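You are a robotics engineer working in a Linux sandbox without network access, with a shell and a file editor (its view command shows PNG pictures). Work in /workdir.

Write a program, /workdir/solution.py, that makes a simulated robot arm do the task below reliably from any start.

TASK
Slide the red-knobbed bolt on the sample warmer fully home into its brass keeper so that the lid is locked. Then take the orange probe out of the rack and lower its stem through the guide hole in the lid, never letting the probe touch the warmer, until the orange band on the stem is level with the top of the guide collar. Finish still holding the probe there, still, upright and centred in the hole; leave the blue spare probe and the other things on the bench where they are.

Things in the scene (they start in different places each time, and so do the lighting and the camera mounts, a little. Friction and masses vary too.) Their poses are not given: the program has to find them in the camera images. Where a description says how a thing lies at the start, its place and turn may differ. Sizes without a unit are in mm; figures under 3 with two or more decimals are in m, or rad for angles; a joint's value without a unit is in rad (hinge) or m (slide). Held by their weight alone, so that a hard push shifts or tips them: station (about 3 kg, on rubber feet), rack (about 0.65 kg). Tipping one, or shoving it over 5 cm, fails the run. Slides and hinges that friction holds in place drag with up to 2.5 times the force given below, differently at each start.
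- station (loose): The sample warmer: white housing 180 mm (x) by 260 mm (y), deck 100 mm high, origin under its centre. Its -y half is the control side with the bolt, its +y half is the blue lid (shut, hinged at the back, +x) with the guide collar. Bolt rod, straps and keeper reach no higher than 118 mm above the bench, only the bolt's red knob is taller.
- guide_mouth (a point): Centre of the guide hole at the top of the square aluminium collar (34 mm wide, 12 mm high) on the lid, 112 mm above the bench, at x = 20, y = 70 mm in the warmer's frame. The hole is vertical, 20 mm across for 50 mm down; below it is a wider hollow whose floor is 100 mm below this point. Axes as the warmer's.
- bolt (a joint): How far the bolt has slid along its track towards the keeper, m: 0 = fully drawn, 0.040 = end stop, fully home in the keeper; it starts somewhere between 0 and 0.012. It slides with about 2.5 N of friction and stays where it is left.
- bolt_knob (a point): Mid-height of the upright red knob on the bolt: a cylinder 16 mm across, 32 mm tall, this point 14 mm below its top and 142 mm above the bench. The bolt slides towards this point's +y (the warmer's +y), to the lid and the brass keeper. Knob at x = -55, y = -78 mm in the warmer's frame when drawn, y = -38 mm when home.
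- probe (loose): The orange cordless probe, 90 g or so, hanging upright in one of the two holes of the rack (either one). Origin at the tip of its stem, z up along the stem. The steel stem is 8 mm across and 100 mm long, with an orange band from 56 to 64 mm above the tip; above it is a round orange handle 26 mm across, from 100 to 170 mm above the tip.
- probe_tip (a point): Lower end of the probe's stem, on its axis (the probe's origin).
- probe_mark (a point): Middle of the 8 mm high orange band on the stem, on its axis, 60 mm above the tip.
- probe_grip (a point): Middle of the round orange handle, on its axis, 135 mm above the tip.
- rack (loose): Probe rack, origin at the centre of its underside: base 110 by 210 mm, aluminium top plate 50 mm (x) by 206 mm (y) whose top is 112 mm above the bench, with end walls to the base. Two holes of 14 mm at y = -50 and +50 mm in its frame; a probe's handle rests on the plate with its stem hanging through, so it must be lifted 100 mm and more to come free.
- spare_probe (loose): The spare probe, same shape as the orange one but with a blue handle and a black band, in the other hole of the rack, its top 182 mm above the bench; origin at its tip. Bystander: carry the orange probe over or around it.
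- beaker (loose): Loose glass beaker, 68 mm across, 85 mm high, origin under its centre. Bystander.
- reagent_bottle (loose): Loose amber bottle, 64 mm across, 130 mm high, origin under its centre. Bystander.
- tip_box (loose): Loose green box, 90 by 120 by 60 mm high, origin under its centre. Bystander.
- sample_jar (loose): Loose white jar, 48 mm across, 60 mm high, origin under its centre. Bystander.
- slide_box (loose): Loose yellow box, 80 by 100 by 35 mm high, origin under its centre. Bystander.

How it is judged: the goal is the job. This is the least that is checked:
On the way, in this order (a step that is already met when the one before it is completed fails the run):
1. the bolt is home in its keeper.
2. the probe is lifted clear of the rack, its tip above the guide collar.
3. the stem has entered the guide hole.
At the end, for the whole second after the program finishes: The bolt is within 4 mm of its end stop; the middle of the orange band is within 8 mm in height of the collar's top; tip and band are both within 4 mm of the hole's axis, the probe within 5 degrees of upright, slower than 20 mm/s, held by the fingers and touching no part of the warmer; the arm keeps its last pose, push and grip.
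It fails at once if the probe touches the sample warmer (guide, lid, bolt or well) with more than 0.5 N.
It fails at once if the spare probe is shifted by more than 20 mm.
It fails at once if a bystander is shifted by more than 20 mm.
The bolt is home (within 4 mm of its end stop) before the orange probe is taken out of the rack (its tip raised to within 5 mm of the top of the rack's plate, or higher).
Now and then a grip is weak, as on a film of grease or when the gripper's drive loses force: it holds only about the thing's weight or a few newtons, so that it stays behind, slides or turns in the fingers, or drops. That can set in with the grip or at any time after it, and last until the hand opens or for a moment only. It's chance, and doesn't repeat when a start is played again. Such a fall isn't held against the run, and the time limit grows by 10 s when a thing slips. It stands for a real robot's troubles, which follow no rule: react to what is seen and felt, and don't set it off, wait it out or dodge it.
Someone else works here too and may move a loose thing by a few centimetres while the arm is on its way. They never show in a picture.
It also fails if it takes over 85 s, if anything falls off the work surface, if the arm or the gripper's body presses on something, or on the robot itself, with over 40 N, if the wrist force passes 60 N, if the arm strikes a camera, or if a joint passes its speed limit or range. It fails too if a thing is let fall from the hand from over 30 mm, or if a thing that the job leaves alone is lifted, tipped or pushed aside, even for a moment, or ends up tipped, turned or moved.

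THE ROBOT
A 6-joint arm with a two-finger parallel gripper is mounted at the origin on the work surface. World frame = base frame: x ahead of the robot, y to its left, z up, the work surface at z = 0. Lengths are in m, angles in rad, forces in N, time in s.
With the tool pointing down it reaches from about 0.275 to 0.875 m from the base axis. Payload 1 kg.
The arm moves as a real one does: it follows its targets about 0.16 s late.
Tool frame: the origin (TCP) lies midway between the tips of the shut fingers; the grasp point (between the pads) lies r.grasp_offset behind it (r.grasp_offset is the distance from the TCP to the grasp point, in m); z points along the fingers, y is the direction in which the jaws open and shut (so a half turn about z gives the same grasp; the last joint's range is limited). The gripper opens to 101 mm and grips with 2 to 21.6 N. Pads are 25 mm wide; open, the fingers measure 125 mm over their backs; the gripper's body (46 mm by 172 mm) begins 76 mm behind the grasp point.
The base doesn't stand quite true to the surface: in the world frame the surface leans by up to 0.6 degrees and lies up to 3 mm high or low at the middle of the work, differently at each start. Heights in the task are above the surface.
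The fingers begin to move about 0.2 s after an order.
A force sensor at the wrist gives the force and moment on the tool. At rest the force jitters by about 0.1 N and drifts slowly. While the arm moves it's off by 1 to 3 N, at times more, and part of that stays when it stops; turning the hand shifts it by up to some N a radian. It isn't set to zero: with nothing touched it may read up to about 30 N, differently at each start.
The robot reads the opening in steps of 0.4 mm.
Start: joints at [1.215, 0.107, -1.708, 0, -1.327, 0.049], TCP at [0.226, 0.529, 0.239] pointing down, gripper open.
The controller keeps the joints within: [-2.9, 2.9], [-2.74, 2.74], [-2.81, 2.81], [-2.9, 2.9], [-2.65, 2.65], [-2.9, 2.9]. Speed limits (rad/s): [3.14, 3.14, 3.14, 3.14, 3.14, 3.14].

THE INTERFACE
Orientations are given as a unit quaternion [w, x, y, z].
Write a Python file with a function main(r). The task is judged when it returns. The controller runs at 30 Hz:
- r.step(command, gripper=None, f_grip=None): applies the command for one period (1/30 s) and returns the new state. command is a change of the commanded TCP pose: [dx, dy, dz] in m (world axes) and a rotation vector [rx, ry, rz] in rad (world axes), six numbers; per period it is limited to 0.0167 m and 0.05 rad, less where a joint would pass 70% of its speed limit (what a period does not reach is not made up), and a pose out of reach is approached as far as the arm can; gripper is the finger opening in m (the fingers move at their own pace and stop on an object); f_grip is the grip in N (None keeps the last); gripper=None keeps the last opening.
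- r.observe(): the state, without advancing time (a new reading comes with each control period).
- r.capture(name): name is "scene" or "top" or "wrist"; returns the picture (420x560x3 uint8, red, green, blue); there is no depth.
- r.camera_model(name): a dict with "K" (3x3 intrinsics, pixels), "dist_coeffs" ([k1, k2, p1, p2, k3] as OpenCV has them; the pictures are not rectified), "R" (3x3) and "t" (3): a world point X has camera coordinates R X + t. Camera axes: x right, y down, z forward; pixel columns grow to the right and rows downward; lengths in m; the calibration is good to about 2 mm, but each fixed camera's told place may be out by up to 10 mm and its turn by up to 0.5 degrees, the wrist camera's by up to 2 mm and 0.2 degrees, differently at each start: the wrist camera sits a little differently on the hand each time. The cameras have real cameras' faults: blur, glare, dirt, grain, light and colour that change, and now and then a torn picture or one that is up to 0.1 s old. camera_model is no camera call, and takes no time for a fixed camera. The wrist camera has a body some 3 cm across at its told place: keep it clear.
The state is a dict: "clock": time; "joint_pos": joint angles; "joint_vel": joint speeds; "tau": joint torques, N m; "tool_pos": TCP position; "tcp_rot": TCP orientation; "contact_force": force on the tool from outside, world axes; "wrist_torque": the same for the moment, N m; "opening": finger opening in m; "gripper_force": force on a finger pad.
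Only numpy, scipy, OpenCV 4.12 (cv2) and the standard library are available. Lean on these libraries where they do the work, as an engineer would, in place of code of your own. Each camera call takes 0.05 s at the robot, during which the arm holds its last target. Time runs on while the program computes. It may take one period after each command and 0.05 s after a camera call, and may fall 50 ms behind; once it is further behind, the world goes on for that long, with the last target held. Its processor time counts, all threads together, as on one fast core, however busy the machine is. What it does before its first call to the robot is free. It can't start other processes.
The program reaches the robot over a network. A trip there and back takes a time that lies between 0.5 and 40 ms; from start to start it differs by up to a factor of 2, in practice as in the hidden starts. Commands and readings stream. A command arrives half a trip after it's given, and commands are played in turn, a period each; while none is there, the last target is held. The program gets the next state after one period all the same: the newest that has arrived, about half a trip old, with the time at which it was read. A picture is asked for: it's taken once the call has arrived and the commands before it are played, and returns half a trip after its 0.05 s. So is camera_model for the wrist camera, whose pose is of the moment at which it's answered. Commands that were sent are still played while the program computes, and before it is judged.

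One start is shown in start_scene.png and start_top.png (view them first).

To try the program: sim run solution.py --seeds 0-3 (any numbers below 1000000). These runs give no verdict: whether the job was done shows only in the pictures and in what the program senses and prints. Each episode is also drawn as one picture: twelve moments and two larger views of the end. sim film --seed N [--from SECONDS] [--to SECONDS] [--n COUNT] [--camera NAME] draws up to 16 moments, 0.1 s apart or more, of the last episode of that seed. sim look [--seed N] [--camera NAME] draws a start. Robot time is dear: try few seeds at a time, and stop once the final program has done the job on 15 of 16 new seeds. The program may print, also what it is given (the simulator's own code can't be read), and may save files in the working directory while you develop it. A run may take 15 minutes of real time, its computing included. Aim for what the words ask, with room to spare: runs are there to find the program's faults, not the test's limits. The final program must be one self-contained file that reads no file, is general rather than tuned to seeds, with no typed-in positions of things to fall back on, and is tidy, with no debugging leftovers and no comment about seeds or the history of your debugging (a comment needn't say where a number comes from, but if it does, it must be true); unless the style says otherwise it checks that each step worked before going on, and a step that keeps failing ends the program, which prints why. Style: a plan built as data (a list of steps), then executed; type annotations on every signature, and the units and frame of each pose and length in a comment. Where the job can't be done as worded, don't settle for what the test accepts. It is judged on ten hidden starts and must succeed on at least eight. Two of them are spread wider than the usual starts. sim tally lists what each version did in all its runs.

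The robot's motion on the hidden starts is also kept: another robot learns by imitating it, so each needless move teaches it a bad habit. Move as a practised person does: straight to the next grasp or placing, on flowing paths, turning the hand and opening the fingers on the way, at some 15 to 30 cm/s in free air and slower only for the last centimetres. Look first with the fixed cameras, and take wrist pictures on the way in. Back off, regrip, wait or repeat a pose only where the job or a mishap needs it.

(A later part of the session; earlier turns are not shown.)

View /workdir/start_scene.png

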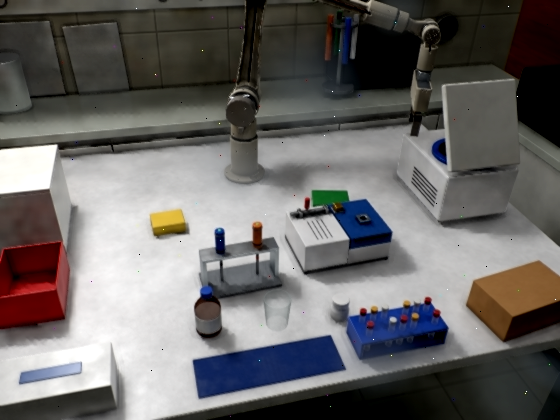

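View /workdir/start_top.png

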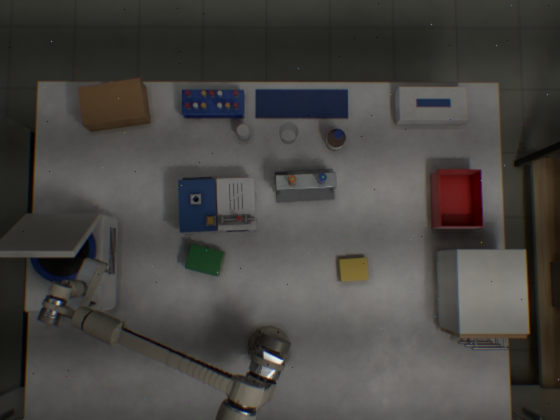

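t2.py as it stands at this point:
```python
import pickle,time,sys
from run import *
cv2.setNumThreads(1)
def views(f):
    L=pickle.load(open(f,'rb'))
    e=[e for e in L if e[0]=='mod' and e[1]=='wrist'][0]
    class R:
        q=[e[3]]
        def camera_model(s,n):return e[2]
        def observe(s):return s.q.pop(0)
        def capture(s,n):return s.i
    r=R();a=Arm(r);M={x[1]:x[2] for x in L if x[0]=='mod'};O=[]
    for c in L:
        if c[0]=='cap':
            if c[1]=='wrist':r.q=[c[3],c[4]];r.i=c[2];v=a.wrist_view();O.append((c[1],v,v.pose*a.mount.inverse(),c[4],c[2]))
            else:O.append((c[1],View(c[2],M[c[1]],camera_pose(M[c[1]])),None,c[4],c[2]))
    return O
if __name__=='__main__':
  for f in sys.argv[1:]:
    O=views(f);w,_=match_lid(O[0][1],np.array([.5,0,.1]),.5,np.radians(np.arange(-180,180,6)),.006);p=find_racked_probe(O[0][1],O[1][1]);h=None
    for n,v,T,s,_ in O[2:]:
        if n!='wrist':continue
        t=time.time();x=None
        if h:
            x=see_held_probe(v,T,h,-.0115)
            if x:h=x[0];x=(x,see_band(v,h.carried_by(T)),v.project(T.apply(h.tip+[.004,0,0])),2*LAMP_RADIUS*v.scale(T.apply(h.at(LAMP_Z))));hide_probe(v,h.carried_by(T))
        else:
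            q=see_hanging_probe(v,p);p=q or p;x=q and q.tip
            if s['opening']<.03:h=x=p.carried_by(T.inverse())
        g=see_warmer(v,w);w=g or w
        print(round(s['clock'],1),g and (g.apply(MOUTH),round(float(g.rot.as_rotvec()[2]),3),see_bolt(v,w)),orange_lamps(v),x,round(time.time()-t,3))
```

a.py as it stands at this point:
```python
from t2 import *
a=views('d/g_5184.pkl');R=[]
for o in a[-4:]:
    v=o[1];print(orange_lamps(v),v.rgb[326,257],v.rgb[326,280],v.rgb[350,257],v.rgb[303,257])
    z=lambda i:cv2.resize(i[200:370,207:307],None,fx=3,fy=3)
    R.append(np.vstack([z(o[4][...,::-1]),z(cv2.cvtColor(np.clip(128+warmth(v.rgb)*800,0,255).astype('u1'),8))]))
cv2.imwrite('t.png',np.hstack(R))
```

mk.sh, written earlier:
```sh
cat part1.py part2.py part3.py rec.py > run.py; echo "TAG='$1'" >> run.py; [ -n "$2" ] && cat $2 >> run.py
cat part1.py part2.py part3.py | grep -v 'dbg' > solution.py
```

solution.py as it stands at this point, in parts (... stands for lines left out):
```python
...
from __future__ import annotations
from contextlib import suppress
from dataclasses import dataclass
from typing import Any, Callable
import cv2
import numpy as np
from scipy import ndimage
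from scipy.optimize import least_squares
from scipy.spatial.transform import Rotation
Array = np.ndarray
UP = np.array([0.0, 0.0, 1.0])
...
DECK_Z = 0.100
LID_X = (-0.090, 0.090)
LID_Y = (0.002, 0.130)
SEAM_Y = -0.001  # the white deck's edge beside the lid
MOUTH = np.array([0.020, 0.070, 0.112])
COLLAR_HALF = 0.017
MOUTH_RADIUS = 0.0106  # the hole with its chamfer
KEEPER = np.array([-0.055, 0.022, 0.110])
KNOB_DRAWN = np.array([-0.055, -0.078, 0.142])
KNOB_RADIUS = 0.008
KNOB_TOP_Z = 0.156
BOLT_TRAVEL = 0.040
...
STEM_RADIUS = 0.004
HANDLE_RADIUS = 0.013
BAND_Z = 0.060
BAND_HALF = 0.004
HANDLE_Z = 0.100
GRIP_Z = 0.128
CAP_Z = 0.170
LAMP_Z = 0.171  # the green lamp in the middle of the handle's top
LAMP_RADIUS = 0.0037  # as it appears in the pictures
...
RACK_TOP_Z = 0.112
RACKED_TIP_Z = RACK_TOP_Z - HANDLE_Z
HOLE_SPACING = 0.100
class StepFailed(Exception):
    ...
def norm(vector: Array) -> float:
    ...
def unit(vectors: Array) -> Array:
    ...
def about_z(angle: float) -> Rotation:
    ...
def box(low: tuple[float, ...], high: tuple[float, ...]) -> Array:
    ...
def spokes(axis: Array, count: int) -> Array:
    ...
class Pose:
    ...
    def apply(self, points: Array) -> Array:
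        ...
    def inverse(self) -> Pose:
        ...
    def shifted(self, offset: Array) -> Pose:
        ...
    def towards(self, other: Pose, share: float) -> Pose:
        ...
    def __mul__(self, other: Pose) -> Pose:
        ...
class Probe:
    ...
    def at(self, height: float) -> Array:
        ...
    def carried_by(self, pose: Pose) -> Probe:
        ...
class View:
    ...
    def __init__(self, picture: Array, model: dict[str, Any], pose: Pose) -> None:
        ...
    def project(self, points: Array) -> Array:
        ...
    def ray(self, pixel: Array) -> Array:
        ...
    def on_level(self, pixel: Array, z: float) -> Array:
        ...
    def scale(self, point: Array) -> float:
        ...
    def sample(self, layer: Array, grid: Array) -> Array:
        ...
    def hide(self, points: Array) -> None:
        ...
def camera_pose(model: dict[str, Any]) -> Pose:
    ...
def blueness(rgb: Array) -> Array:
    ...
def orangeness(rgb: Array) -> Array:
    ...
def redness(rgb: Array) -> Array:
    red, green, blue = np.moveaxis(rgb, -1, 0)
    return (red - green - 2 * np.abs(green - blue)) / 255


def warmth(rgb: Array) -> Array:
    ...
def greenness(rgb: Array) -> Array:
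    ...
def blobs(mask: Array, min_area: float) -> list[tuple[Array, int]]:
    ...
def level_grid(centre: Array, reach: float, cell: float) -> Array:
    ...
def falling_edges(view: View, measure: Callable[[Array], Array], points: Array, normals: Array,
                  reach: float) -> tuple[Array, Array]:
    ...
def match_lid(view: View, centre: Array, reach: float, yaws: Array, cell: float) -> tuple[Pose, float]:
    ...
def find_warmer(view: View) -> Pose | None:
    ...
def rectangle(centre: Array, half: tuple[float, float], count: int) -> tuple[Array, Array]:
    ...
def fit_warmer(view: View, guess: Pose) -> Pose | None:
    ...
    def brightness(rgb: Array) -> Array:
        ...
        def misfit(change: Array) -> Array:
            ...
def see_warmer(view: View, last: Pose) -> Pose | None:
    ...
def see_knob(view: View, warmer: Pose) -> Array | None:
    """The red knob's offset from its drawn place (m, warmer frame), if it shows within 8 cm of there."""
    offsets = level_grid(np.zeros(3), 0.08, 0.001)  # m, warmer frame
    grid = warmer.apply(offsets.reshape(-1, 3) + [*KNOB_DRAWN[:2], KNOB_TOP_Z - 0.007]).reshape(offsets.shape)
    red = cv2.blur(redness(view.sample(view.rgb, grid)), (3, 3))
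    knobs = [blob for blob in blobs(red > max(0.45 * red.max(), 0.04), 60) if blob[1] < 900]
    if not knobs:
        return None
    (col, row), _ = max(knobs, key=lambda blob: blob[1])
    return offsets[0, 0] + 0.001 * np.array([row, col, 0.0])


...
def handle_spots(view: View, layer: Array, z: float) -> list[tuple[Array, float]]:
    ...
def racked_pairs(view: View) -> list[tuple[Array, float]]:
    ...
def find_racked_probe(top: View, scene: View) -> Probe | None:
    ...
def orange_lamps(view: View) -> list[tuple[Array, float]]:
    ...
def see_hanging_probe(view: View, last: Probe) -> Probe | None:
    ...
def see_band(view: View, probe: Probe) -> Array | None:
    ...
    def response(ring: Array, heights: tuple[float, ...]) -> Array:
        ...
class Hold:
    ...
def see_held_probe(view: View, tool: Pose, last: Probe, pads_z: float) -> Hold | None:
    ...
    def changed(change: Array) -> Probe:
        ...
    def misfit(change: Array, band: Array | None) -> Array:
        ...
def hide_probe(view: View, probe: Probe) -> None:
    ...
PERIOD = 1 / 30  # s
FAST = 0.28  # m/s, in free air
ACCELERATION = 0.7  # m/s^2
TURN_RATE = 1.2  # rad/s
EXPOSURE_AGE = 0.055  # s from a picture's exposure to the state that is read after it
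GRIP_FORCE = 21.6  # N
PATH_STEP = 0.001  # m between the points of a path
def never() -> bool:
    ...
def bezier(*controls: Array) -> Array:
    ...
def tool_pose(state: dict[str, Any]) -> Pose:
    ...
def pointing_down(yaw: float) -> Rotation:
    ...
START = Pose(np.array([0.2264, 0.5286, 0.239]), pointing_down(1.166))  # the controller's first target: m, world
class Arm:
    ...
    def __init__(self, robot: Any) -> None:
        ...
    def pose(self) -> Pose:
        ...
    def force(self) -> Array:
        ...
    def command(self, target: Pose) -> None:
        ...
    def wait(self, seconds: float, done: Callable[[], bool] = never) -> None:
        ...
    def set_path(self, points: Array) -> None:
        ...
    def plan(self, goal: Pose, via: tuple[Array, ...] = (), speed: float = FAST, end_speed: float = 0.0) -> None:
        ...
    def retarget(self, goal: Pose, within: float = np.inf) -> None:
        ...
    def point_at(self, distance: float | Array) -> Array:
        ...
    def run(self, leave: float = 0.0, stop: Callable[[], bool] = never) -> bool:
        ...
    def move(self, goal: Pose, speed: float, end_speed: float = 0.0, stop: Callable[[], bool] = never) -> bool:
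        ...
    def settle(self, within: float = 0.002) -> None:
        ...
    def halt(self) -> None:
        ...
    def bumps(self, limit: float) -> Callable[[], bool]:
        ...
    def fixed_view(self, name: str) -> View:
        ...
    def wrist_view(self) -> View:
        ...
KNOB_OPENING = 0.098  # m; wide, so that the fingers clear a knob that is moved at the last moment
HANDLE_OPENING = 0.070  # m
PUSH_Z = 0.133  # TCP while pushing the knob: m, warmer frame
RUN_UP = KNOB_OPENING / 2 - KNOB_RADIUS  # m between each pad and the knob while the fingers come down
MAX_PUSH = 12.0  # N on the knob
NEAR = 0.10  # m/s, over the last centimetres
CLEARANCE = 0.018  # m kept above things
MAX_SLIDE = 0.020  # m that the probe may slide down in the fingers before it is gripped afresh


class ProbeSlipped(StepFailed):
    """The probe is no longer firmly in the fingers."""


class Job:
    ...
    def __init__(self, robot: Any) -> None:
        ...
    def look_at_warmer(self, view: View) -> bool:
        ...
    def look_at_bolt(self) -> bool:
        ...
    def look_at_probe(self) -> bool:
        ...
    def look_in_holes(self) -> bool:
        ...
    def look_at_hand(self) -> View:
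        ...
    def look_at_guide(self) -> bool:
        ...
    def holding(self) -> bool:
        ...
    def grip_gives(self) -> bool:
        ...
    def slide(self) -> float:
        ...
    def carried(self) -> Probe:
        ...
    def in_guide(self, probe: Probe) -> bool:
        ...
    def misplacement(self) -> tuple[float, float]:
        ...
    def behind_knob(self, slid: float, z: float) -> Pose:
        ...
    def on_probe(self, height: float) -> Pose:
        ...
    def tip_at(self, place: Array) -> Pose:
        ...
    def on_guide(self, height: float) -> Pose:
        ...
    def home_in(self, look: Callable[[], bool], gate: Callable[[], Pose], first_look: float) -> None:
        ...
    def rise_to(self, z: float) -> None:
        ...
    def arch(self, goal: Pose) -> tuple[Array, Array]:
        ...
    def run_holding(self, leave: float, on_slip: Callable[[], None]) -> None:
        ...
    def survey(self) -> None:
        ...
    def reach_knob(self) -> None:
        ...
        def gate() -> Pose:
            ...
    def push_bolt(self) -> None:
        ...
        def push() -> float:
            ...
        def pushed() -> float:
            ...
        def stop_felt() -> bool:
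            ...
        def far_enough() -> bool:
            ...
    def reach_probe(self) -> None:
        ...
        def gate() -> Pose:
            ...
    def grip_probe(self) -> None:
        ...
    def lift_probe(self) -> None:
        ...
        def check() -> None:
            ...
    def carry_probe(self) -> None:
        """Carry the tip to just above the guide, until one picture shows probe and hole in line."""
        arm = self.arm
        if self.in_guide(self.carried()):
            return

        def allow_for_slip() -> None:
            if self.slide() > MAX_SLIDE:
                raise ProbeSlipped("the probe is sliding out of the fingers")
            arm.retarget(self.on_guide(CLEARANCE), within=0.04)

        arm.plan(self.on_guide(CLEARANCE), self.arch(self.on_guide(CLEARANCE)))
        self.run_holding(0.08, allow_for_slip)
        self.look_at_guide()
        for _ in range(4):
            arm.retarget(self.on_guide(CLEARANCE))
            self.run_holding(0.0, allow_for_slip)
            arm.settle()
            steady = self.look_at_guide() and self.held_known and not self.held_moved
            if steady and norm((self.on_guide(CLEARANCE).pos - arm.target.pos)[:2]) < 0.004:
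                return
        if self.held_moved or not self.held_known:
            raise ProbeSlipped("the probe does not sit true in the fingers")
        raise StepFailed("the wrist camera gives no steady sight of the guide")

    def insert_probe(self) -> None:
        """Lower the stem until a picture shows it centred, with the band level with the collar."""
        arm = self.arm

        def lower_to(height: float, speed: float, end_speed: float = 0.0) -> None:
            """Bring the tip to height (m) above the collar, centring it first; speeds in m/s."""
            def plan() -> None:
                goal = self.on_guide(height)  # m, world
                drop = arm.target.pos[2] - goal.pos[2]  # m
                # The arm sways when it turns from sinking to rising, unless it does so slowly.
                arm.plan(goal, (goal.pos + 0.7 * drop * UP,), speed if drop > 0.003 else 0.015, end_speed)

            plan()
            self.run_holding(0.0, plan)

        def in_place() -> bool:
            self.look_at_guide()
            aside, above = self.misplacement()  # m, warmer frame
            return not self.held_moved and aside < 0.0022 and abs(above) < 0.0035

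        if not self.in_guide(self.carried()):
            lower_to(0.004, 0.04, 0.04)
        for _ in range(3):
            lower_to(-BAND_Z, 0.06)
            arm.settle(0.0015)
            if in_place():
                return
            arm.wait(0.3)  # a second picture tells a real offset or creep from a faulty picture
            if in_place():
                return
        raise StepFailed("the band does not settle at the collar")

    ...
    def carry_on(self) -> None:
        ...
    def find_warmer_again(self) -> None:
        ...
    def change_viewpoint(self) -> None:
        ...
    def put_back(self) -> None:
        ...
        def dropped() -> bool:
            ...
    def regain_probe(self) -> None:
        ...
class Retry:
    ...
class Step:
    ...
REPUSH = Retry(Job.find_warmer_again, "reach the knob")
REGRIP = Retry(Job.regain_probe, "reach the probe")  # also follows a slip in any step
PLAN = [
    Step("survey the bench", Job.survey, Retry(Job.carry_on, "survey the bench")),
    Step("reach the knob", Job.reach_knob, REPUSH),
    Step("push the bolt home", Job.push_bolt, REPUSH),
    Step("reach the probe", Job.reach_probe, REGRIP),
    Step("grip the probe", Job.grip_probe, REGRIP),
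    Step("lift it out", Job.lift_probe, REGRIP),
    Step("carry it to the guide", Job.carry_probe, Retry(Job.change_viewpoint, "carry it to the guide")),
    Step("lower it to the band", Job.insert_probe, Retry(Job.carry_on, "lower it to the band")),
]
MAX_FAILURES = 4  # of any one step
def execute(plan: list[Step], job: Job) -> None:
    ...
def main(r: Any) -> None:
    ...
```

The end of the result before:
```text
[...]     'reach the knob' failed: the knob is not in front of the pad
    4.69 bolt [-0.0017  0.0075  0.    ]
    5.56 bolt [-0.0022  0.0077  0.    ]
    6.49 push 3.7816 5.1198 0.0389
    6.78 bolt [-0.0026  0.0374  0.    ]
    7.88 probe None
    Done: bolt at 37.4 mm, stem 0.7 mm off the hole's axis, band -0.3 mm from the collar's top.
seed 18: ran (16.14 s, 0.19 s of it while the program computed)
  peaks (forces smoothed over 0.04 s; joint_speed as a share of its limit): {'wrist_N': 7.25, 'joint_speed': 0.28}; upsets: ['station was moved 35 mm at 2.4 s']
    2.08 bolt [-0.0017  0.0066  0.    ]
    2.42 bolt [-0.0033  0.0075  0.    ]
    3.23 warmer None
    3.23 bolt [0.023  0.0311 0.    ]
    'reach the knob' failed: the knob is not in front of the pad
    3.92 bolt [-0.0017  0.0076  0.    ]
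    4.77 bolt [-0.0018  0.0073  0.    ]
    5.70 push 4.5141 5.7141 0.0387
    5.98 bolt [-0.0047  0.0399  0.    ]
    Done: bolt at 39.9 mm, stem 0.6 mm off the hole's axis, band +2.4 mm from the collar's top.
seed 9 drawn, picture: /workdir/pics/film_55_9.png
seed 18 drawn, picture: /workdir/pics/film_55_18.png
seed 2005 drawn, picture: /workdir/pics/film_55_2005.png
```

```bash
cd /workdir; cat > a.py <<'E'
from t2 import *
import glob,run
D=[]
for f in sorted(glob.glob('d/[bcegijk]*_*')):
    O=views(f);p=find_racked_probe(O[0][1],O[1][1]);w=find_warmer(O[0][1])
    for n,v,T,s,im in O[2:]:
        if n!='wrist':continue
        if norm((T.pos-p.tip)[:2])<.16 and T.pos[2]>.2:break
        w=see_warmer(v,w) or w;last=(v,w)
    D.append(last)
for c in (20,60,150):
  for th in (.3,.45):
    K=[]
    for view,warmer in D:
        o=level_grid(np.zeros(3),.08,.001);g=warmer.apply(o.reshape(-1,3)+[*KNOB_DRAWN[:2],.152]).reshape(o.shape);x=view.sample(view.rgb,g)
        red=cv2.blur(redness(x)*255/(x[...,0]+c),(3,3));(col,row),_=max([b for b in blobs(red>max(th*red.max(),.05),60) if b[1]<900],key=lambda b:b[1]);K.append(col-80)
    print(c,th,np.round([np.mean(K),np.std(K),min(K),max(K)],1),np.round(K[-3:],1))
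E
python3 a.py
```

```text
20 0.3 [40.4  0.9 37.3 42.1] [41. 40. 40.]
20 0.45 [40.2  0.9 37.6 42.1] [40.9 40.  40.2]
60 0.3 [40.5  0.9 37.6 42.1] [41.1 40.1 40. ]
60 0.45 [40.3  0.9 38.3 42.1] [41.1 40.  40.2]
150 0.3 [40.6  0.8 38.3 42.2] [41.2 40.3 40.2]
150 0.45 [40.4  0.8 38.4 42.3] [41.2 40.  40.3]
```

```bash
cd /workdir; sed -i 's/KNOB_TOP_Z - 0.007/KNOB_TOP_Z - 0.004/; s|np.abs(green - blue)) / 255|np.abs(green - blue)) / (red + 150)|; s|0.45 \* red.max()|0.4 * red.max()|' part1.py; sh mk.sh l; md5sum solution.py; sim run solution.py --seeds 3000-3007 | grep -v printed; sim run solution.py --seeds 3008-3015 | grep -v printed
```

```text
10495ddd065ef48adc5194d6302cdd3e  solution.py
seed 3000: ran (15.89 s, 0.06 s of it while the program computed)
  peaks (forces smoothed over 0.04 s; joint_speed as a share of its limit): {'wrist_N': 9.1, 'joint_speed': 0.28}; upsets: ['station was moved 17 mm at 1.9 s']
    Done: bolt at 41.1 mm, stem 1.6 mm off the hole's axis, band -1.0 mm from the collar's top.
seed 3001: ran (15.47 s, 0.06 s of it while the program computed)
  peaks (forces smoothed over 0.04 s; joint_speed as a share of its limit): {'wrist_N': 19.04, 'joint_speed': 0.21}
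    Done: bolt at 40.7 mm, stem 0.5 mm off the hole's axis, band -0.0 mm from the collar's top.
seed 3002: ran (16.07 s, 0.06 s of it while the program computed)
  peaks (forces smoothed over 0.04 s; joint_speed as a share of its limit): {'wrist_N': 8.36, 'joint_speed': 0.21}
    Done: bolt at 41.0 mm, stem 0.9 mm off the hole's axis, band +0.1 mm from the collar's top.
seed 3003: ran (16.47 s, 0.06 s of it while the program computed)
  peaks (forces smoothed over 0.04 s; joint_speed as a share of its limit): {'wrist_N': 9.29, 'joint_speed': 0.23}
    Done: bolt at 40.1 mm, stem 1.8 mm off the hole's axis, band -0.3 mm from the collar's top.
seed 3004: ran (15.99 s, 0.05 s of it while the program computed)
  peaks (forces smoothed over 0.04 s; joint_speed as a share of its limit): {'wrist_N': 8.47, 'joint_speed': 0.19}
    Done: bolt at 40.9 mm, stem 0.6 mm off the hole's axis, band +0.6 mm from the collar's top.
seed 3005: ran (19.19 s)
  peaks (forces smoothed over 0.04 s; joint_speed as a share of its limit): {'wrist_N': 6.54, 'joint_speed': 0.2}; upsets: ['station was moved 35 mm at 2.4 s']
    'reach the knob' failed: the knob is not in front of the pad
    Done: bolt at 40.5 mm, stem 1.1 mm off the hole's axis, band -0.1 mm from the collar's top.
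seed 3006: ran (19.5 s, 0.05 s of it while the program computed)
  peaks (forces smoothed over 0.04 s; joint_speed as a share of its limit): {'wrist_N': 8.22, 'joint_speed': 0.21}; upsets: ['station was moved 27 mm at 2.6 s']
    'reach the knob' failed: the knob is not in front of the pad
    Done: bolt at 40.2 mm, stem 1.3 mm off the hole's axis, band -1.0 mm from the collar's top.
seed 3007: ran (15.93 s)
  peaks (forces smoothed over 0.04 s; joint_speed as a share of its limit): {'wrist_N': 7.11, 'joint_speed': 0.21}; upsets: ['station was moved 22 mm at 2.4 s']
    'reach the knob' failed: the knob is not in front of the pad
    Done: bolt at 41.2 mm, stem 0.8 mm off the hole's axis, band +0.3 mm from the collar's top.
seed 3000 drawn, picture: /workdir/pics/film_63_3000.png
seed 3001 drawn, picture: /workdir/pics/film_63_3001.png
seed 3002 drawn, picture: /workdir/pics/film_63_3002.png
seed 3003 drawn, picture: /workdir/pics/film_63_3003.png
seed 3004 drawn, picture: /workdir/pics/film_63_3004.png
seed 3005 drawn, picture: /workdir/pics/film_63_3005.png
seed 3006 drawn, picture: /workdir/pics/film_63_3006.png
seed 3007 drawn, picture: /workdir/pics/film_63_3007.png
8 run
seed 3008: ran (17.49 s, 0.07 s of it while the program computed)
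  peaks (forces smoothed over 0.04 s; joint_speed as a share of its limit): {'wrist_N': 7.68, 'joint_speed': 0.2}; upsets: ['station was moved 26 mm at 2.6 s']
    Done: bolt at 40.9 mm, stem 0.6 mm off the hole's axis, band +0.1 mm from the collar's top.
seed 3009: ran (14.76 s, 0.06 s of it while the program computed)
  peaks (forces smoothed over 0.04 s; joint_speed as a share of its limit): {'wrist_N': 8.36, 'joint_speed': 0.27}; upsets: ['station was moved 21 mm at 2.1 s']
    Done: bolt at 39.5 mm, stem 1.9 mm off the hole's axis, band -0.4 mm from the collar's top.
seed 3010: ran (15.74 s, 0.06 s of it while the program computed)
  peaks (forces smoothed over 0.04 s; joint_speed as a share of its limit): {'wrist_N': 7.59, 'joint_speed': 0.25}; upsets: ['station was moved 18 mm at 2.0 s']
    Done: bolt at 39.8 mm, stem 1.3 mm off the hole's axis, band +0.0 mm from the collar's top.
seed 3011: ran (15.68 s, 0.05 s of it while the program computed)
  peaks (forces smoothed over 0.04 s; joint_speed as a share of its limit): {'wrist_N': 6.16, 'joint_speed': 0.21}; upsets: ['station was moved 27 mm at 2.5 s']
    Done: bolt at 40.6 mm, stem 0.9 mm off the hole's axis, band -0.3 mm from the collar's top.
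seed 3012: ran (15.86 s)
  peaks (forces smoothed over 0.04 s; joint_speed as a share of its limit): {'wrist_N': 8.3, 'joint_speed': 0.22}
    Done: bolt at 38.7 mm, stem 1.0 mm off the hole's axis, band +0.2 mm from the collar's top.
seed 3013: ran (19.04 s, 0.06 s of it while the program computed)
  peaks (forces smoothed over 0.04 s; joint_speed as a share of its limit): {'wrist_N': 7.29, 'joint_speed': 0.28}
    'lift it out' failed: the grip is weak
    Done: bolt at 40.7 mm, stem 0.7 mm off the hole's axis, band +1.5 mm from the collar's top.
seed 3014: ran (15.07 s, 0.06 s of it while the program computed)
  peaks (forces smoothed over 0.04 s; joint_speed as a share of its limit): {'wrist_N': 9.02, 'joint_speed': 0.19}; upsets: ['station was moved 22 mm at 2.3 s']
    Done: bolt at 39.8 mm, stem 0.2 mm off the hole's axis, band +1.1 mm from the collar's top.
seed 3015: ran (15.01 s, 0.05 s of it while the program computed)
  peaks (forces smoothed over 0.04 s; joint_speed as a share of its limit): {'wrist_N': 8.22, 'joint_speed': 0.25}; upsets: ['station was moved 17 mm at 1.9 s']
    Done: bolt at 39.9 mm, stem 1.5 mm off the hole's axis, band -0.3 mm from the collar's top.
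seed 3008 drawn, picture: /workdir/pics/film_71_3008.png
seed 3009 drawn, picture: /workdir/pics/film_71_3009.png
seed 3010 drawn, picture: /workdir/pics/film_71_3010.png
seed 3011 drawn, picture: /workdir/pics/film_71_3011.png
seed 3012 drawn, picture: /workdir/pics/film_71_3012.png
seed 3013 drawn, picture: /workdir/pics/film_71_3013.png
seed 3014 drawn, picture: /workdir/pics/film_71_3014.png
seed 3015 drawn, picture: /workdir/pics/film_71_3015.png
8 run
```

```bash
cd /workdir; python3 - <<'E'
import cv2,glob,numpy as np
T=[]
for s in range(3000,3016):
    i=cv2.imread(glob.glob(f'pics/film_*_{s}.png')[0]);t=np.hstack([i[780:1080,190:560],i[780:1080,740:1060]])
    cv2.putText(t,str(s),(5,20),0,.7,(0,255,255),2);T.append(cv2.resize(t,None,fx=.72,fy=.72,interpolation=cv2.INTER_AREA))
cv2.imwrite('t.png',np.vstack([np.hstack(T[i:i+4]) for i in range(0,16,4)]))
E
cp pics/film_63_3001.png s.png; sim run run.py --seeds 3001 | sed 's/array//g' | grep -E "^seed|peaks|survey|push|fail|probe \[|Done|pkl"; python3 - <<'E'
import pickle,glob,numpy as np
S=[e[4] for e in pickle.load(open(glob.glob('/workdir/d/l_*')[0],'rb')) if e[0]=='step']
F=np.array([s['contact_force'] for s in S]);F-=np.median(F,0)
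for i in sorted(np.argsort(-np.linalg.norm(F,axis=1))[:12]):print(round(S[i]['clock'],2),S[i]['tool_pos'].round(4),F[i].round(1),round(S[i]['gripper_force'],1))
E
```

View /workdir/t.png

View /workdir/s.png

```text
seed 3001: ran (14.62 s, 0.15 s of it while the program computed)
  peaks (forces smoothed over 0.04 s; joint_speed as a share of its limit): {'wrist_N': 6.91, 'joint_speed': 0.21}
    0.02 survey [0.5855 0.1921 0.112 ] [ 0.5038 -0.1527  0.012 ]
    4.63 push 3.705 5.0621 0.0396
    6.11 probe [ 0.5019 -0.1471  0.012 ]
    6.62 probe [ 0.5023 -0.1463  0.012 ]
    7.54 probe [ 0.5016 -0.1479  0.012 ]
    8.29 probe [ 0.502  -0.1483  0.012 ]
    Done: bolt at 40.7 mm, stem 1.2 mm off the hole's axis, band +1.2 mm from the collar's top.
    /workdir/d/l_3416.pkl
seed 3001 drawn, picture: /workdir/pics/film_72_3001.png
4.43 [0.5225 0.1083 0.1387] [-0.5 -3.8  3.6] 1.9
4.47 [0.5222 0.1105 0.1387] [-0.6 -3.9  3.7] 1.9
4.5 [0.5218 0.1124 0.1388] [-0.4 -3.8  4. ] 1.8
4.53 [0.5216 0.1142 0.1388] [-0.8 -3.3  4.2] 1.8
4.57 [0.5215 0.1155 0.1388] [-0.9 -3.5  3.9] 1.7
4.6 [0.5214 0.1166 0.1386] [-0.8 -2.9  3.9] 1.7
4.67 [0.5213 0.1174 0.1382] [-0.3 -4.9  4. ] 2.4
4.7 [0.5214 0.1174 0.1382] [-0.  -5.5  3.7] 2.6
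4.73 [0.5214 0.1174 0.1382] [-0.1 -6.2  4.2] 3.1
4.77 [0.5214 0.1174 0.1381] [-0.1 -6.2  4.1] 3.2
4.8 [0.5214 0.1174 0.1381] [-0.2 -5.7  4. ] 2.9
4.83 [0.5214 0.1174 0.1381] [-0.5 -4.7  4.3] 2.5
```

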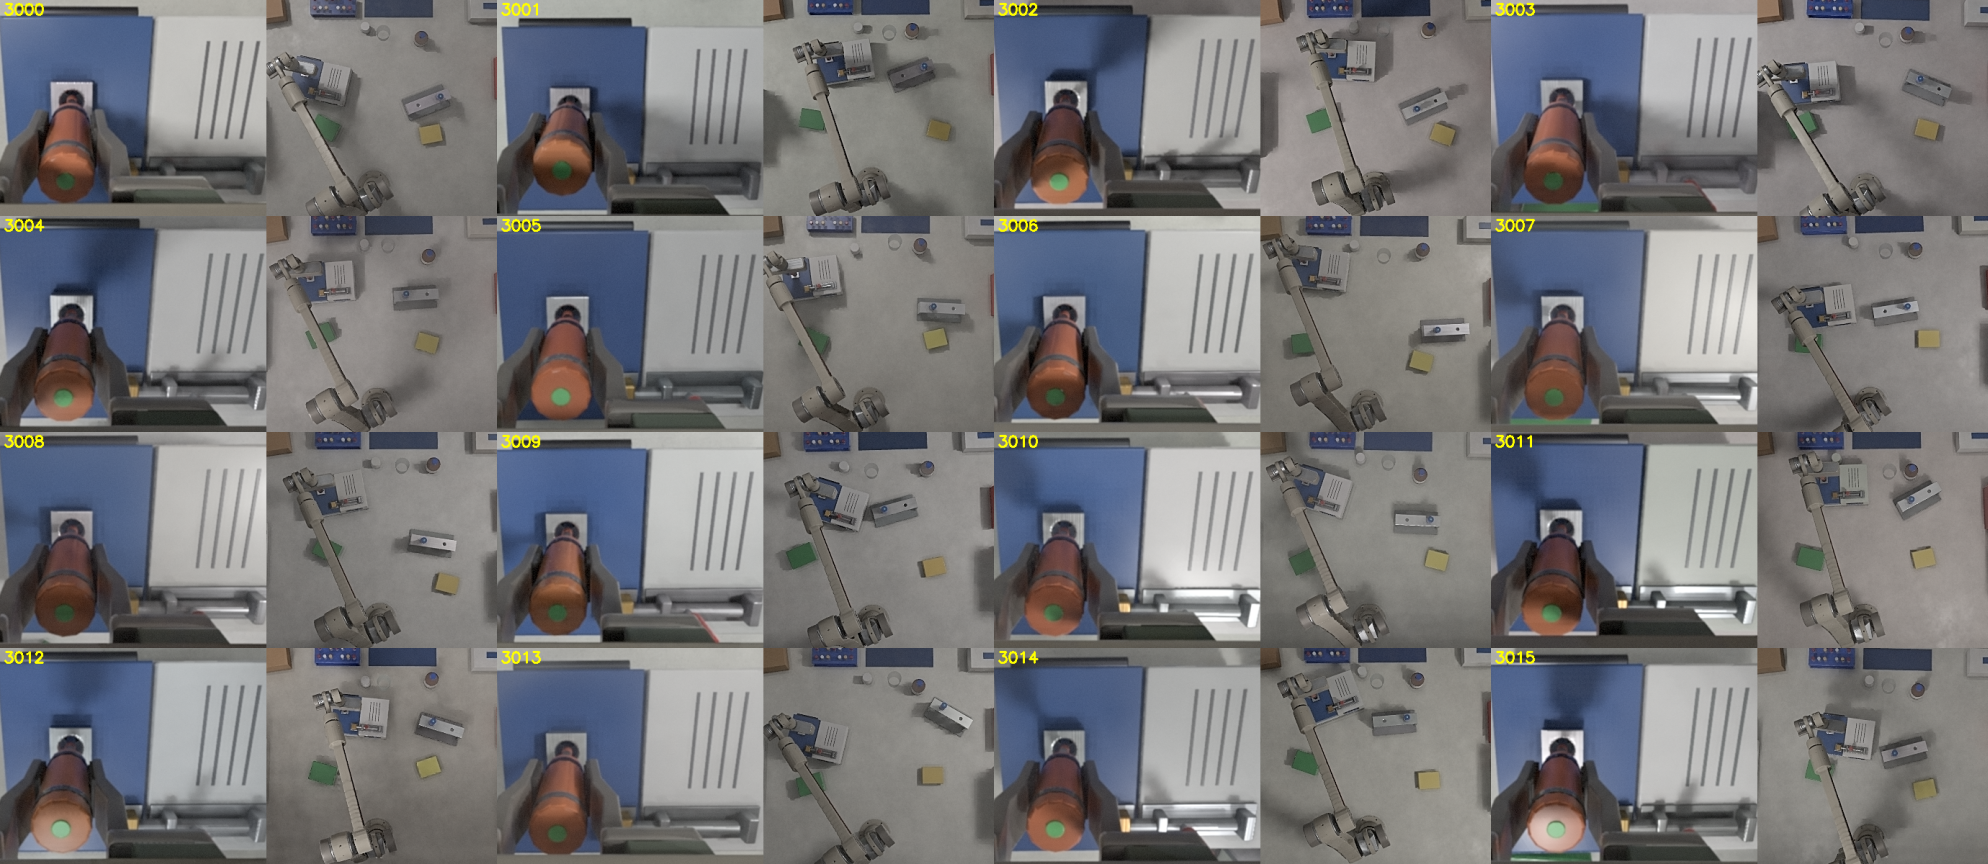

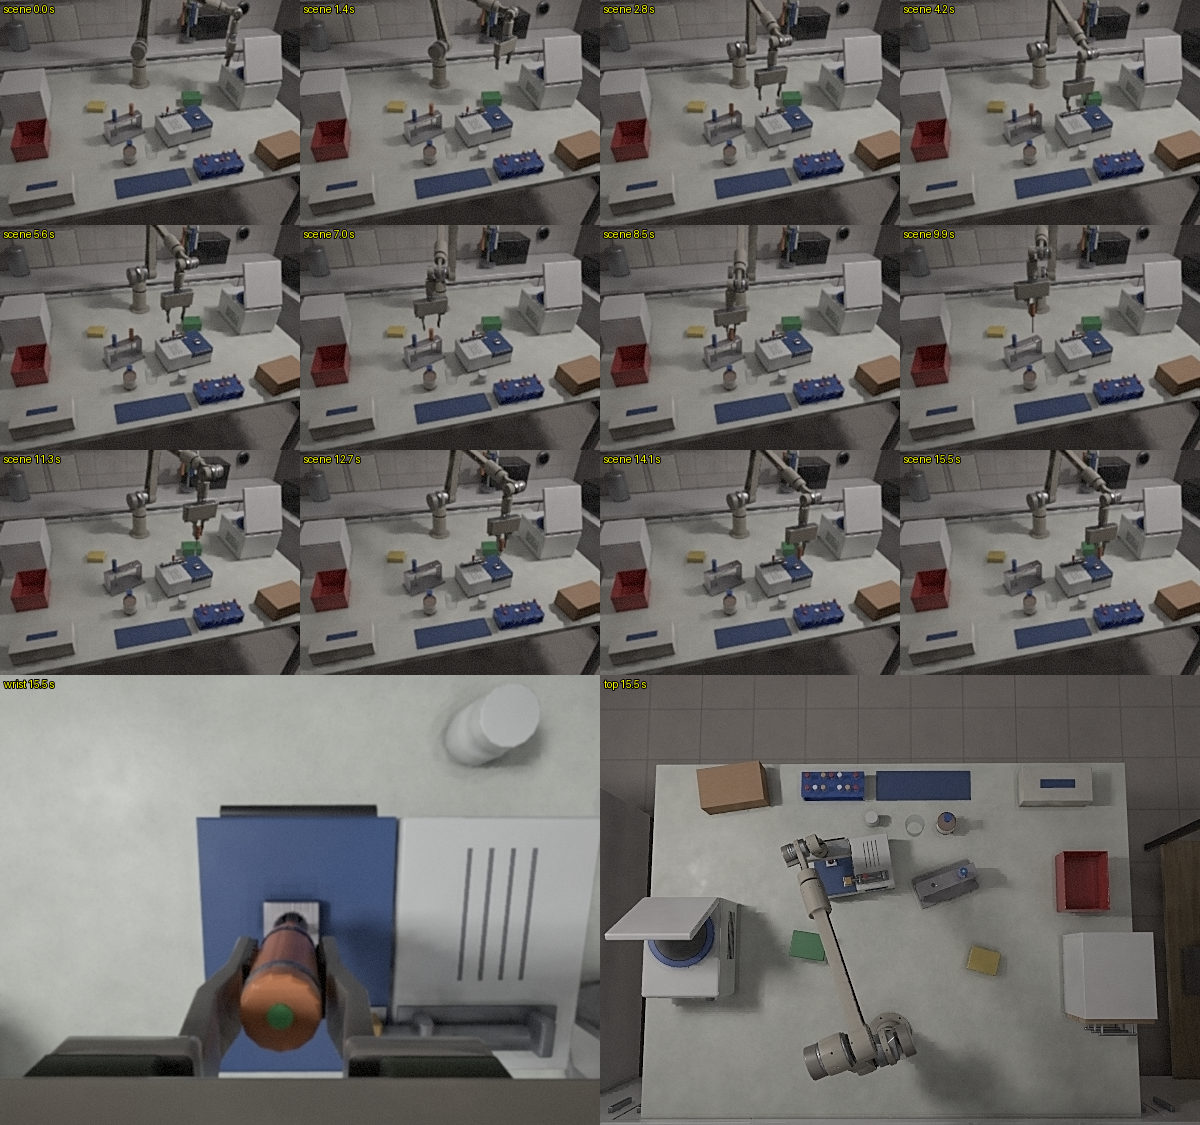

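```bash
cd /workdir; cat > a.py <<'E'
from t2 import *
import glob
A=[];B=[];C=[]
for f in sorted(glob.glob('d/[bcegjkl]*_*')):
    O=views(f);w=find_warmer(O[0][1]);k=[];g=[]
    for n,v,T,s,im in O[2:]:
        if n!='wrist':continue
        held=s['opening']<.03
        if held:hide_probe(v,Probe(np.array([0,-.0015,.1165]),-UP).carried_by(T))
        x=see_warmer(v,w)
        if x:w=x;(g if held else k).append((w.apply(MOUTH),T.pos[2]))
    ref=g[-2][0];low=[p for p,z in k if z<.16][-1]
    A.append(g[0][0]-ref);B.append(low-ref);C.append(min(p[2] for p,z in k)-low[2])
print('on-way look - static, mm\n',np.percentile(A,[0,10,50,90,100],axis=0)*1e3);print('after-push look - static\n',np.percentile(B,[0,10,50,90,100],axis=0)*1e3);print('lowest knob-approach z',np.sort(C)[:6]*1e3)
E
python3 a.py
```

```text
on-way look - static, mm
 [[-2.4591 -0.9416 -9.2918]
 [-1.5553 -0.3558 -4.0299]
 [-0.7543  0.0876 -2.3222]
 [-0.1878  1.813  -0.8682]
 [ 0.1463 20.2824 -0.3019]]
after-push look - static
 [[-0.0459 -2.8471 -2.5393]
 [ 0.1716 -1.0891 -2.1061]
 [ 0.7125 -0.2879 -0.8789]
 [ 1.2287  0.3533  0.4929]
 [ 1.4791  0.4362  1.691 ]]
lowest knob-approach z [-4.0009 -2.9812 -2.6118 -2.6099 -2.6083 -2.5983]
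```

```bash
cd /workdir; python3 - <<'E'
def rep(s,a,b):
    assert a in s,a
    return s.replace(a,b)
s=open('part3.py').read()
s=rep(s,"MAX_SLIDE = ","HOVER = 0.028  # m from the collar up to the tip, while probe and hole are lined up\nMAX_SLIDE = ")
s=s.replace("on_guide(CLEARANCE)","on_guide(HOVER)")
s=rep(s,'''        self.run_holding(0.08, allow_for_slip)
        self.look_at_guide()
        for _ in range(4):
            arm.retarget(self.on_guide(HOVER))
''','''        self.run_holding(0.06, allow_for_slip)
        # The hole is measured only at rest: a stale picture from a moving hand would misplace it.
        self.look_at_hand()
        for _ in range(4):
            arm.retarget(self.on_guide(HOVER), within=0.04)
''')
s=rep(s,"lower_to(0.004, 0.04, 0.04)","lower_to(0.004, 0.05, 0.05)")
open('part3.py','w').write(s)
E
sh mk.sh m; md5sum solution.py; sim run solution.py --seeds 4000-4007 | grep -vE "printed|drawn"
```

```text
d9ebf729f33a76ae2d629bf63a3a549f  solution.py
seed 4000: ran (19.28 s, 0.1 s of it while the program computed)
  peaks (forces smoothed over 0.04 s; joint_speed as a share of its limit): {'wrist_N': 7.06, 'joint_speed': 0.21}; upsets: ['station was moved 28 mm at 2.6 s']
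    'reach the knob' failed: the knob is not in front of the pad
    Done: bolt at 39.5 mm, stem 1.1 mm off the hole's axis, band -0.9 mm from the collar's top.
seed 4001: ran (16.42 s, 0.05 s of it while the program computed)
  peaks (forces smoothed over 0.04 s; joint_speed as a share of its limit): {'wrist_N': 9.0, 'joint_speed': 0.26}
    Done: bolt at 40.3 mm, stem 1.9 mm off the hole's axis, band -1.0 mm from the collar's top.
seed 4002: ran (17.14 s)
  peaks (forces smoothed over 0.04 s; joint_speed as a share of its limit): {'wrist_N': 5.79, 'joint_speed': 0.28}; upsets: ['station was moved 17 mm at 1.2 s']
    Done: bolt at 40.1 mm, stem 1.8 mm off the hole's axis, band +0.8 mm from the collar's top.
seed 4003: ran (15.71 s, 0.06 s of it while the program computed)
  peaks (forces smoothed over 0.04 s; joint_speed as a share of its limit): {'wrist_N': 10.52, 'joint_speed': 0.23}
    Done: bolt at 40.6 mm, stem 0.8 mm off the hole's axis, band +0.5 mm from the collar's top.
seed 4004: ran (15.46 s, 0.05 s of it while the program computed)
  peaks (forces smoothed over 0.04 s; joint_speed as a share of its limit): {'wrist_N': 8.77, 'joint_speed': 0.26}; upsets: ['station was moved 32 mm at 2.0 s']
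    Done: bolt at 40.6 mm, stem 0.9 mm off the hole's axis, band +0.3 mm from the collar's top.
seed 4005: ran (15.32 s, 0.05 s of it while the program computed)
  peaks (forces smoothed over 0.04 s; joint_speed as a share of its limit): {'wrist_N': 7.93, 'joint_speed': 0.23}
    Done: bolt at 40.2 mm, stem 0.6 mm off the hole's axis, band +0.1 mm from the collar's top.
seed 4006: ran (16.33 s, 0.05 s of it while the program computed)
  peaks (forces smoothed over 0.04 s; joint_speed as a share of its limit): {'wrist_N': 9.2, 'joint_speed': 0.26}
    Done: bolt at 40.2 mm, stem 0.9 mm off the hole's axis, band +0.2 mm from the collar's top.
seed 4007: ran (18.2 s, 0.05 s of it while the program computed)
  peaks (forces smoothed over 0.04 s; joint_speed as a share of its limit): {'wrist_N': 9.14, 'joint_speed': 0.27}; upsets: ['station was moved 26 mm at 2.1 s']
    Done: bolt at 40.6 mm, stem 1.1 mm off the hole's axis, band +1.1 mm from the collar's top.
8 run
```

```bash
cd /workdir; sim run solution.py --seeds 4008-4015 | grep -vE "printed|drawn"; python3 - <<'E'
import cv2,glob,numpy as np,ast
T=[]
for s in range(4000,4016):
    i=cv2.imread(glob.glob(f'pics/film_*_{s}.png')[0]);t=np.hstack([i[780:1080,190:560],i[780:1080,740:1060]])
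    cv2.putText(t,str(s),(5,20),0,.7,(0,255,255),2);T.append(cv2.resize(t,None,fx=.72,fy=.72,interpolation=cv2.INTER_AREA))
cv2.imwrite('t.png',np.vstack([np.hstack(T[i:i+4]) for i in range(0,16,4)]))
import re
src=open('solution.py').read();t=ast.parse(src)
for n in ast.walk(t):
    if isinstance(n,ast.FunctionDef):
        if n.returns is None or any(a.annotation is None and a.arg!='self' for a in n.args.args):print('unannotated',n.name)
        if len(re.findall(r'\b'+n.name+r'\b',src))<2:print('unused',n.name)
print([c for c in re.findall(r'^([A-Z_]+) =',src,re.M) if len(re.findall(r'\b'+c+r'\b',src))<2])
E
grep -nE "dbg|seed|open\(|pickle" solution.py; md5sum solution.py; sim tally | tail -8
```

View /workdir/t.png

```text
seed 4008: ran (19.02 s, 0.06 s of it while the program computed)
  peaks (forces smoothed over 0.04 s; joint_speed as a share of its limit): {'wrist_N': 6.85, 'joint_speed': 0.21}; upsets: ['station was moved 23 mm at 2.5 s']
    'reach the knob' failed: the knob is not in front of the pad
    Done: bolt at 40.0 mm, stem 1.5 mm off the hole's axis, band +1.1 mm from the collar's top.
seed 4009: ran (16.03 s, 0.06 s of it while the program computed)
  peaks (forces smoothed over 0.04 s; joint_speed as a share of its limit): {'wrist_N': 6.77, 'joint_speed': 0.24}
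    Done: bolt at 40.4 mm, stem 0.8 mm off the hole's axis, band +1.4 mm from the collar's top.
seed 4010: ran (15.87 s, 0.06 s of it while the program computed)
  peaks (forces smoothed over 0.04 s; joint_speed as a share of its limit): {'wrist_N': 8.14, 'joint_speed': 0.22}; upsets: ['station was moved 19 mm at 2.0 s']
    Done: bolt at 39.7 mm, stem 1.3 mm off the hole's axis, band +1.6 mm from the collar's top.
seed 4011: ran (17.67 s, 0.06 s of it while the program computed)
  peaks (forces smoothed over 0.04 s; joint_speed as a share of its limit): {'wrist_N': 8.7, 'joint_speed': 0.26}; upsets: ['station was moved 21 mm at 2.2 s']
    'reach the knob' failed: the knob is not in front of the pad
    Done: bolt at 40.4 mm, stem 0.9 mm off the hole's axis, band -0.1 mm from the collar's top.
seed 4012: ran (15.13 s, 0.05 s of it while the program computed)
  peaks (forces smoothed over 0.04 s; joint_speed as a share of its limit): {'wrist_N': 7.53, 'joint_speed': 0.26}
    Done: bolt at 40.3 mm, stem 1.0 mm off the hole's axis, band +0.2 mm from the collar's top.
seed 4013: ran (15.28 s, 0.05 s of it while the program computed)
  peaks (forces smoothed over 0.04 s; joint_speed as a share of its limit): {'wrist_N': 7.99, 'joint_speed': 0.22}
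    Done: bolt at 40.7 mm, stem 1.3 mm off the hole's axis, band -0.0 mm from the collar's top.
seed 4014: ran (18.22 s, 0.05 s of it while the program computed)
  peaks (forces smoothed over 0.04 s; joint_speed as a share of its limit): {'wrist_N': 7.32, 'joint_speed': 0.23}; upsets: ['station was moved 34 mm at 2.1 s']
    'reach the knob' failed: the knob is not in front of the pad
    Done: bolt at 41.5 mm, stem 1.5 mm off the hole's axis, band +0.2 mm from the collar's top.
seed 4015: ran (16.19 s, 0.05 s of it while the program computed)
  peaks (forces smoothed over 0.04 s; joint_speed as a share of its limit): {'wrist_N': 8.27, 'joint_speed': 0.21}
    Done: bolt at 40.3 mm, stem 1.3 mm off the hole's axis, band +0.9 mm from the collar's top.
8 run
unused main
unused __mul__
[]
d9ebf729f33a76ae2d629bf63a3a549f  solution.py
version 13, inj2.py: 1 runs, on seeds 28; peak wrist force 10 N, highest fall 0 mm, largest shift of a thing to be left alone 0 mm
version 14, solution.py: 8 runs, on seeds 1000-1007; peak wrist force 12 N, highest fall 0 mm, largest shift of a thing to be left alone 0 mm
version 15, run.py: 1 runs, on seeds 1006; peak wrist force 8 N, highest fall 0 mm, largest shift of a thing to be left alone 0 mm
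version 16, solution.py: 8 runs, on seeds 2000-2007; peak wrist force 33 N, highest fall 0 mm, largest shift of a thing to be left alone 0 mm
version 17, run.py: 3 runs, on seeds 9,18,2005; peak wrist force 8 N, highest fall 0 mm, largest shift of a thing to be left alone 0 mm
version 18, solution.py: 16 runs, on seeds 3000-3015; peak wrist force 19 N, highest fall 0 mm, largest shift of a thing to be left alone 0 mm
version 19, run.py: 1 runs, on seeds 3001; peak wrist force 7 N, highest fall 0 mm, largest shift of a thing to be left alone 0 mm
version 20, solution.py as it stands: 16 runs, on seeds 4000-4015; peak wrist force 10 N, highest fall 0 mm, largest shift of a thing to be left alone 0 mm
```

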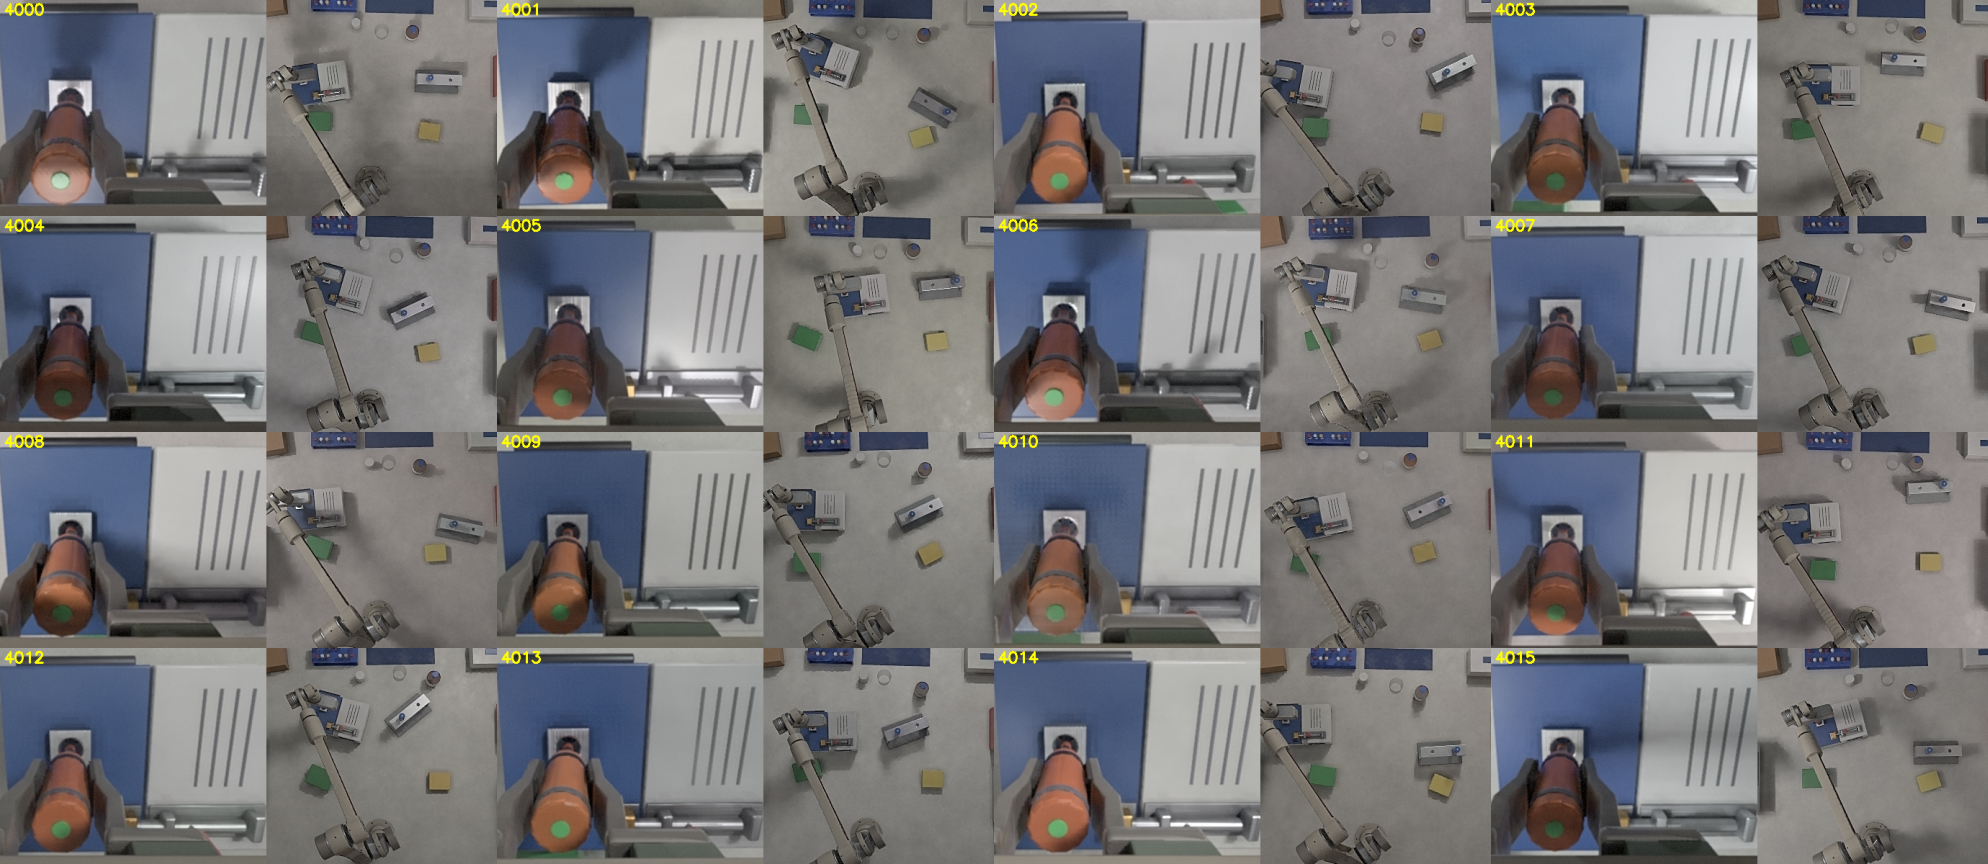

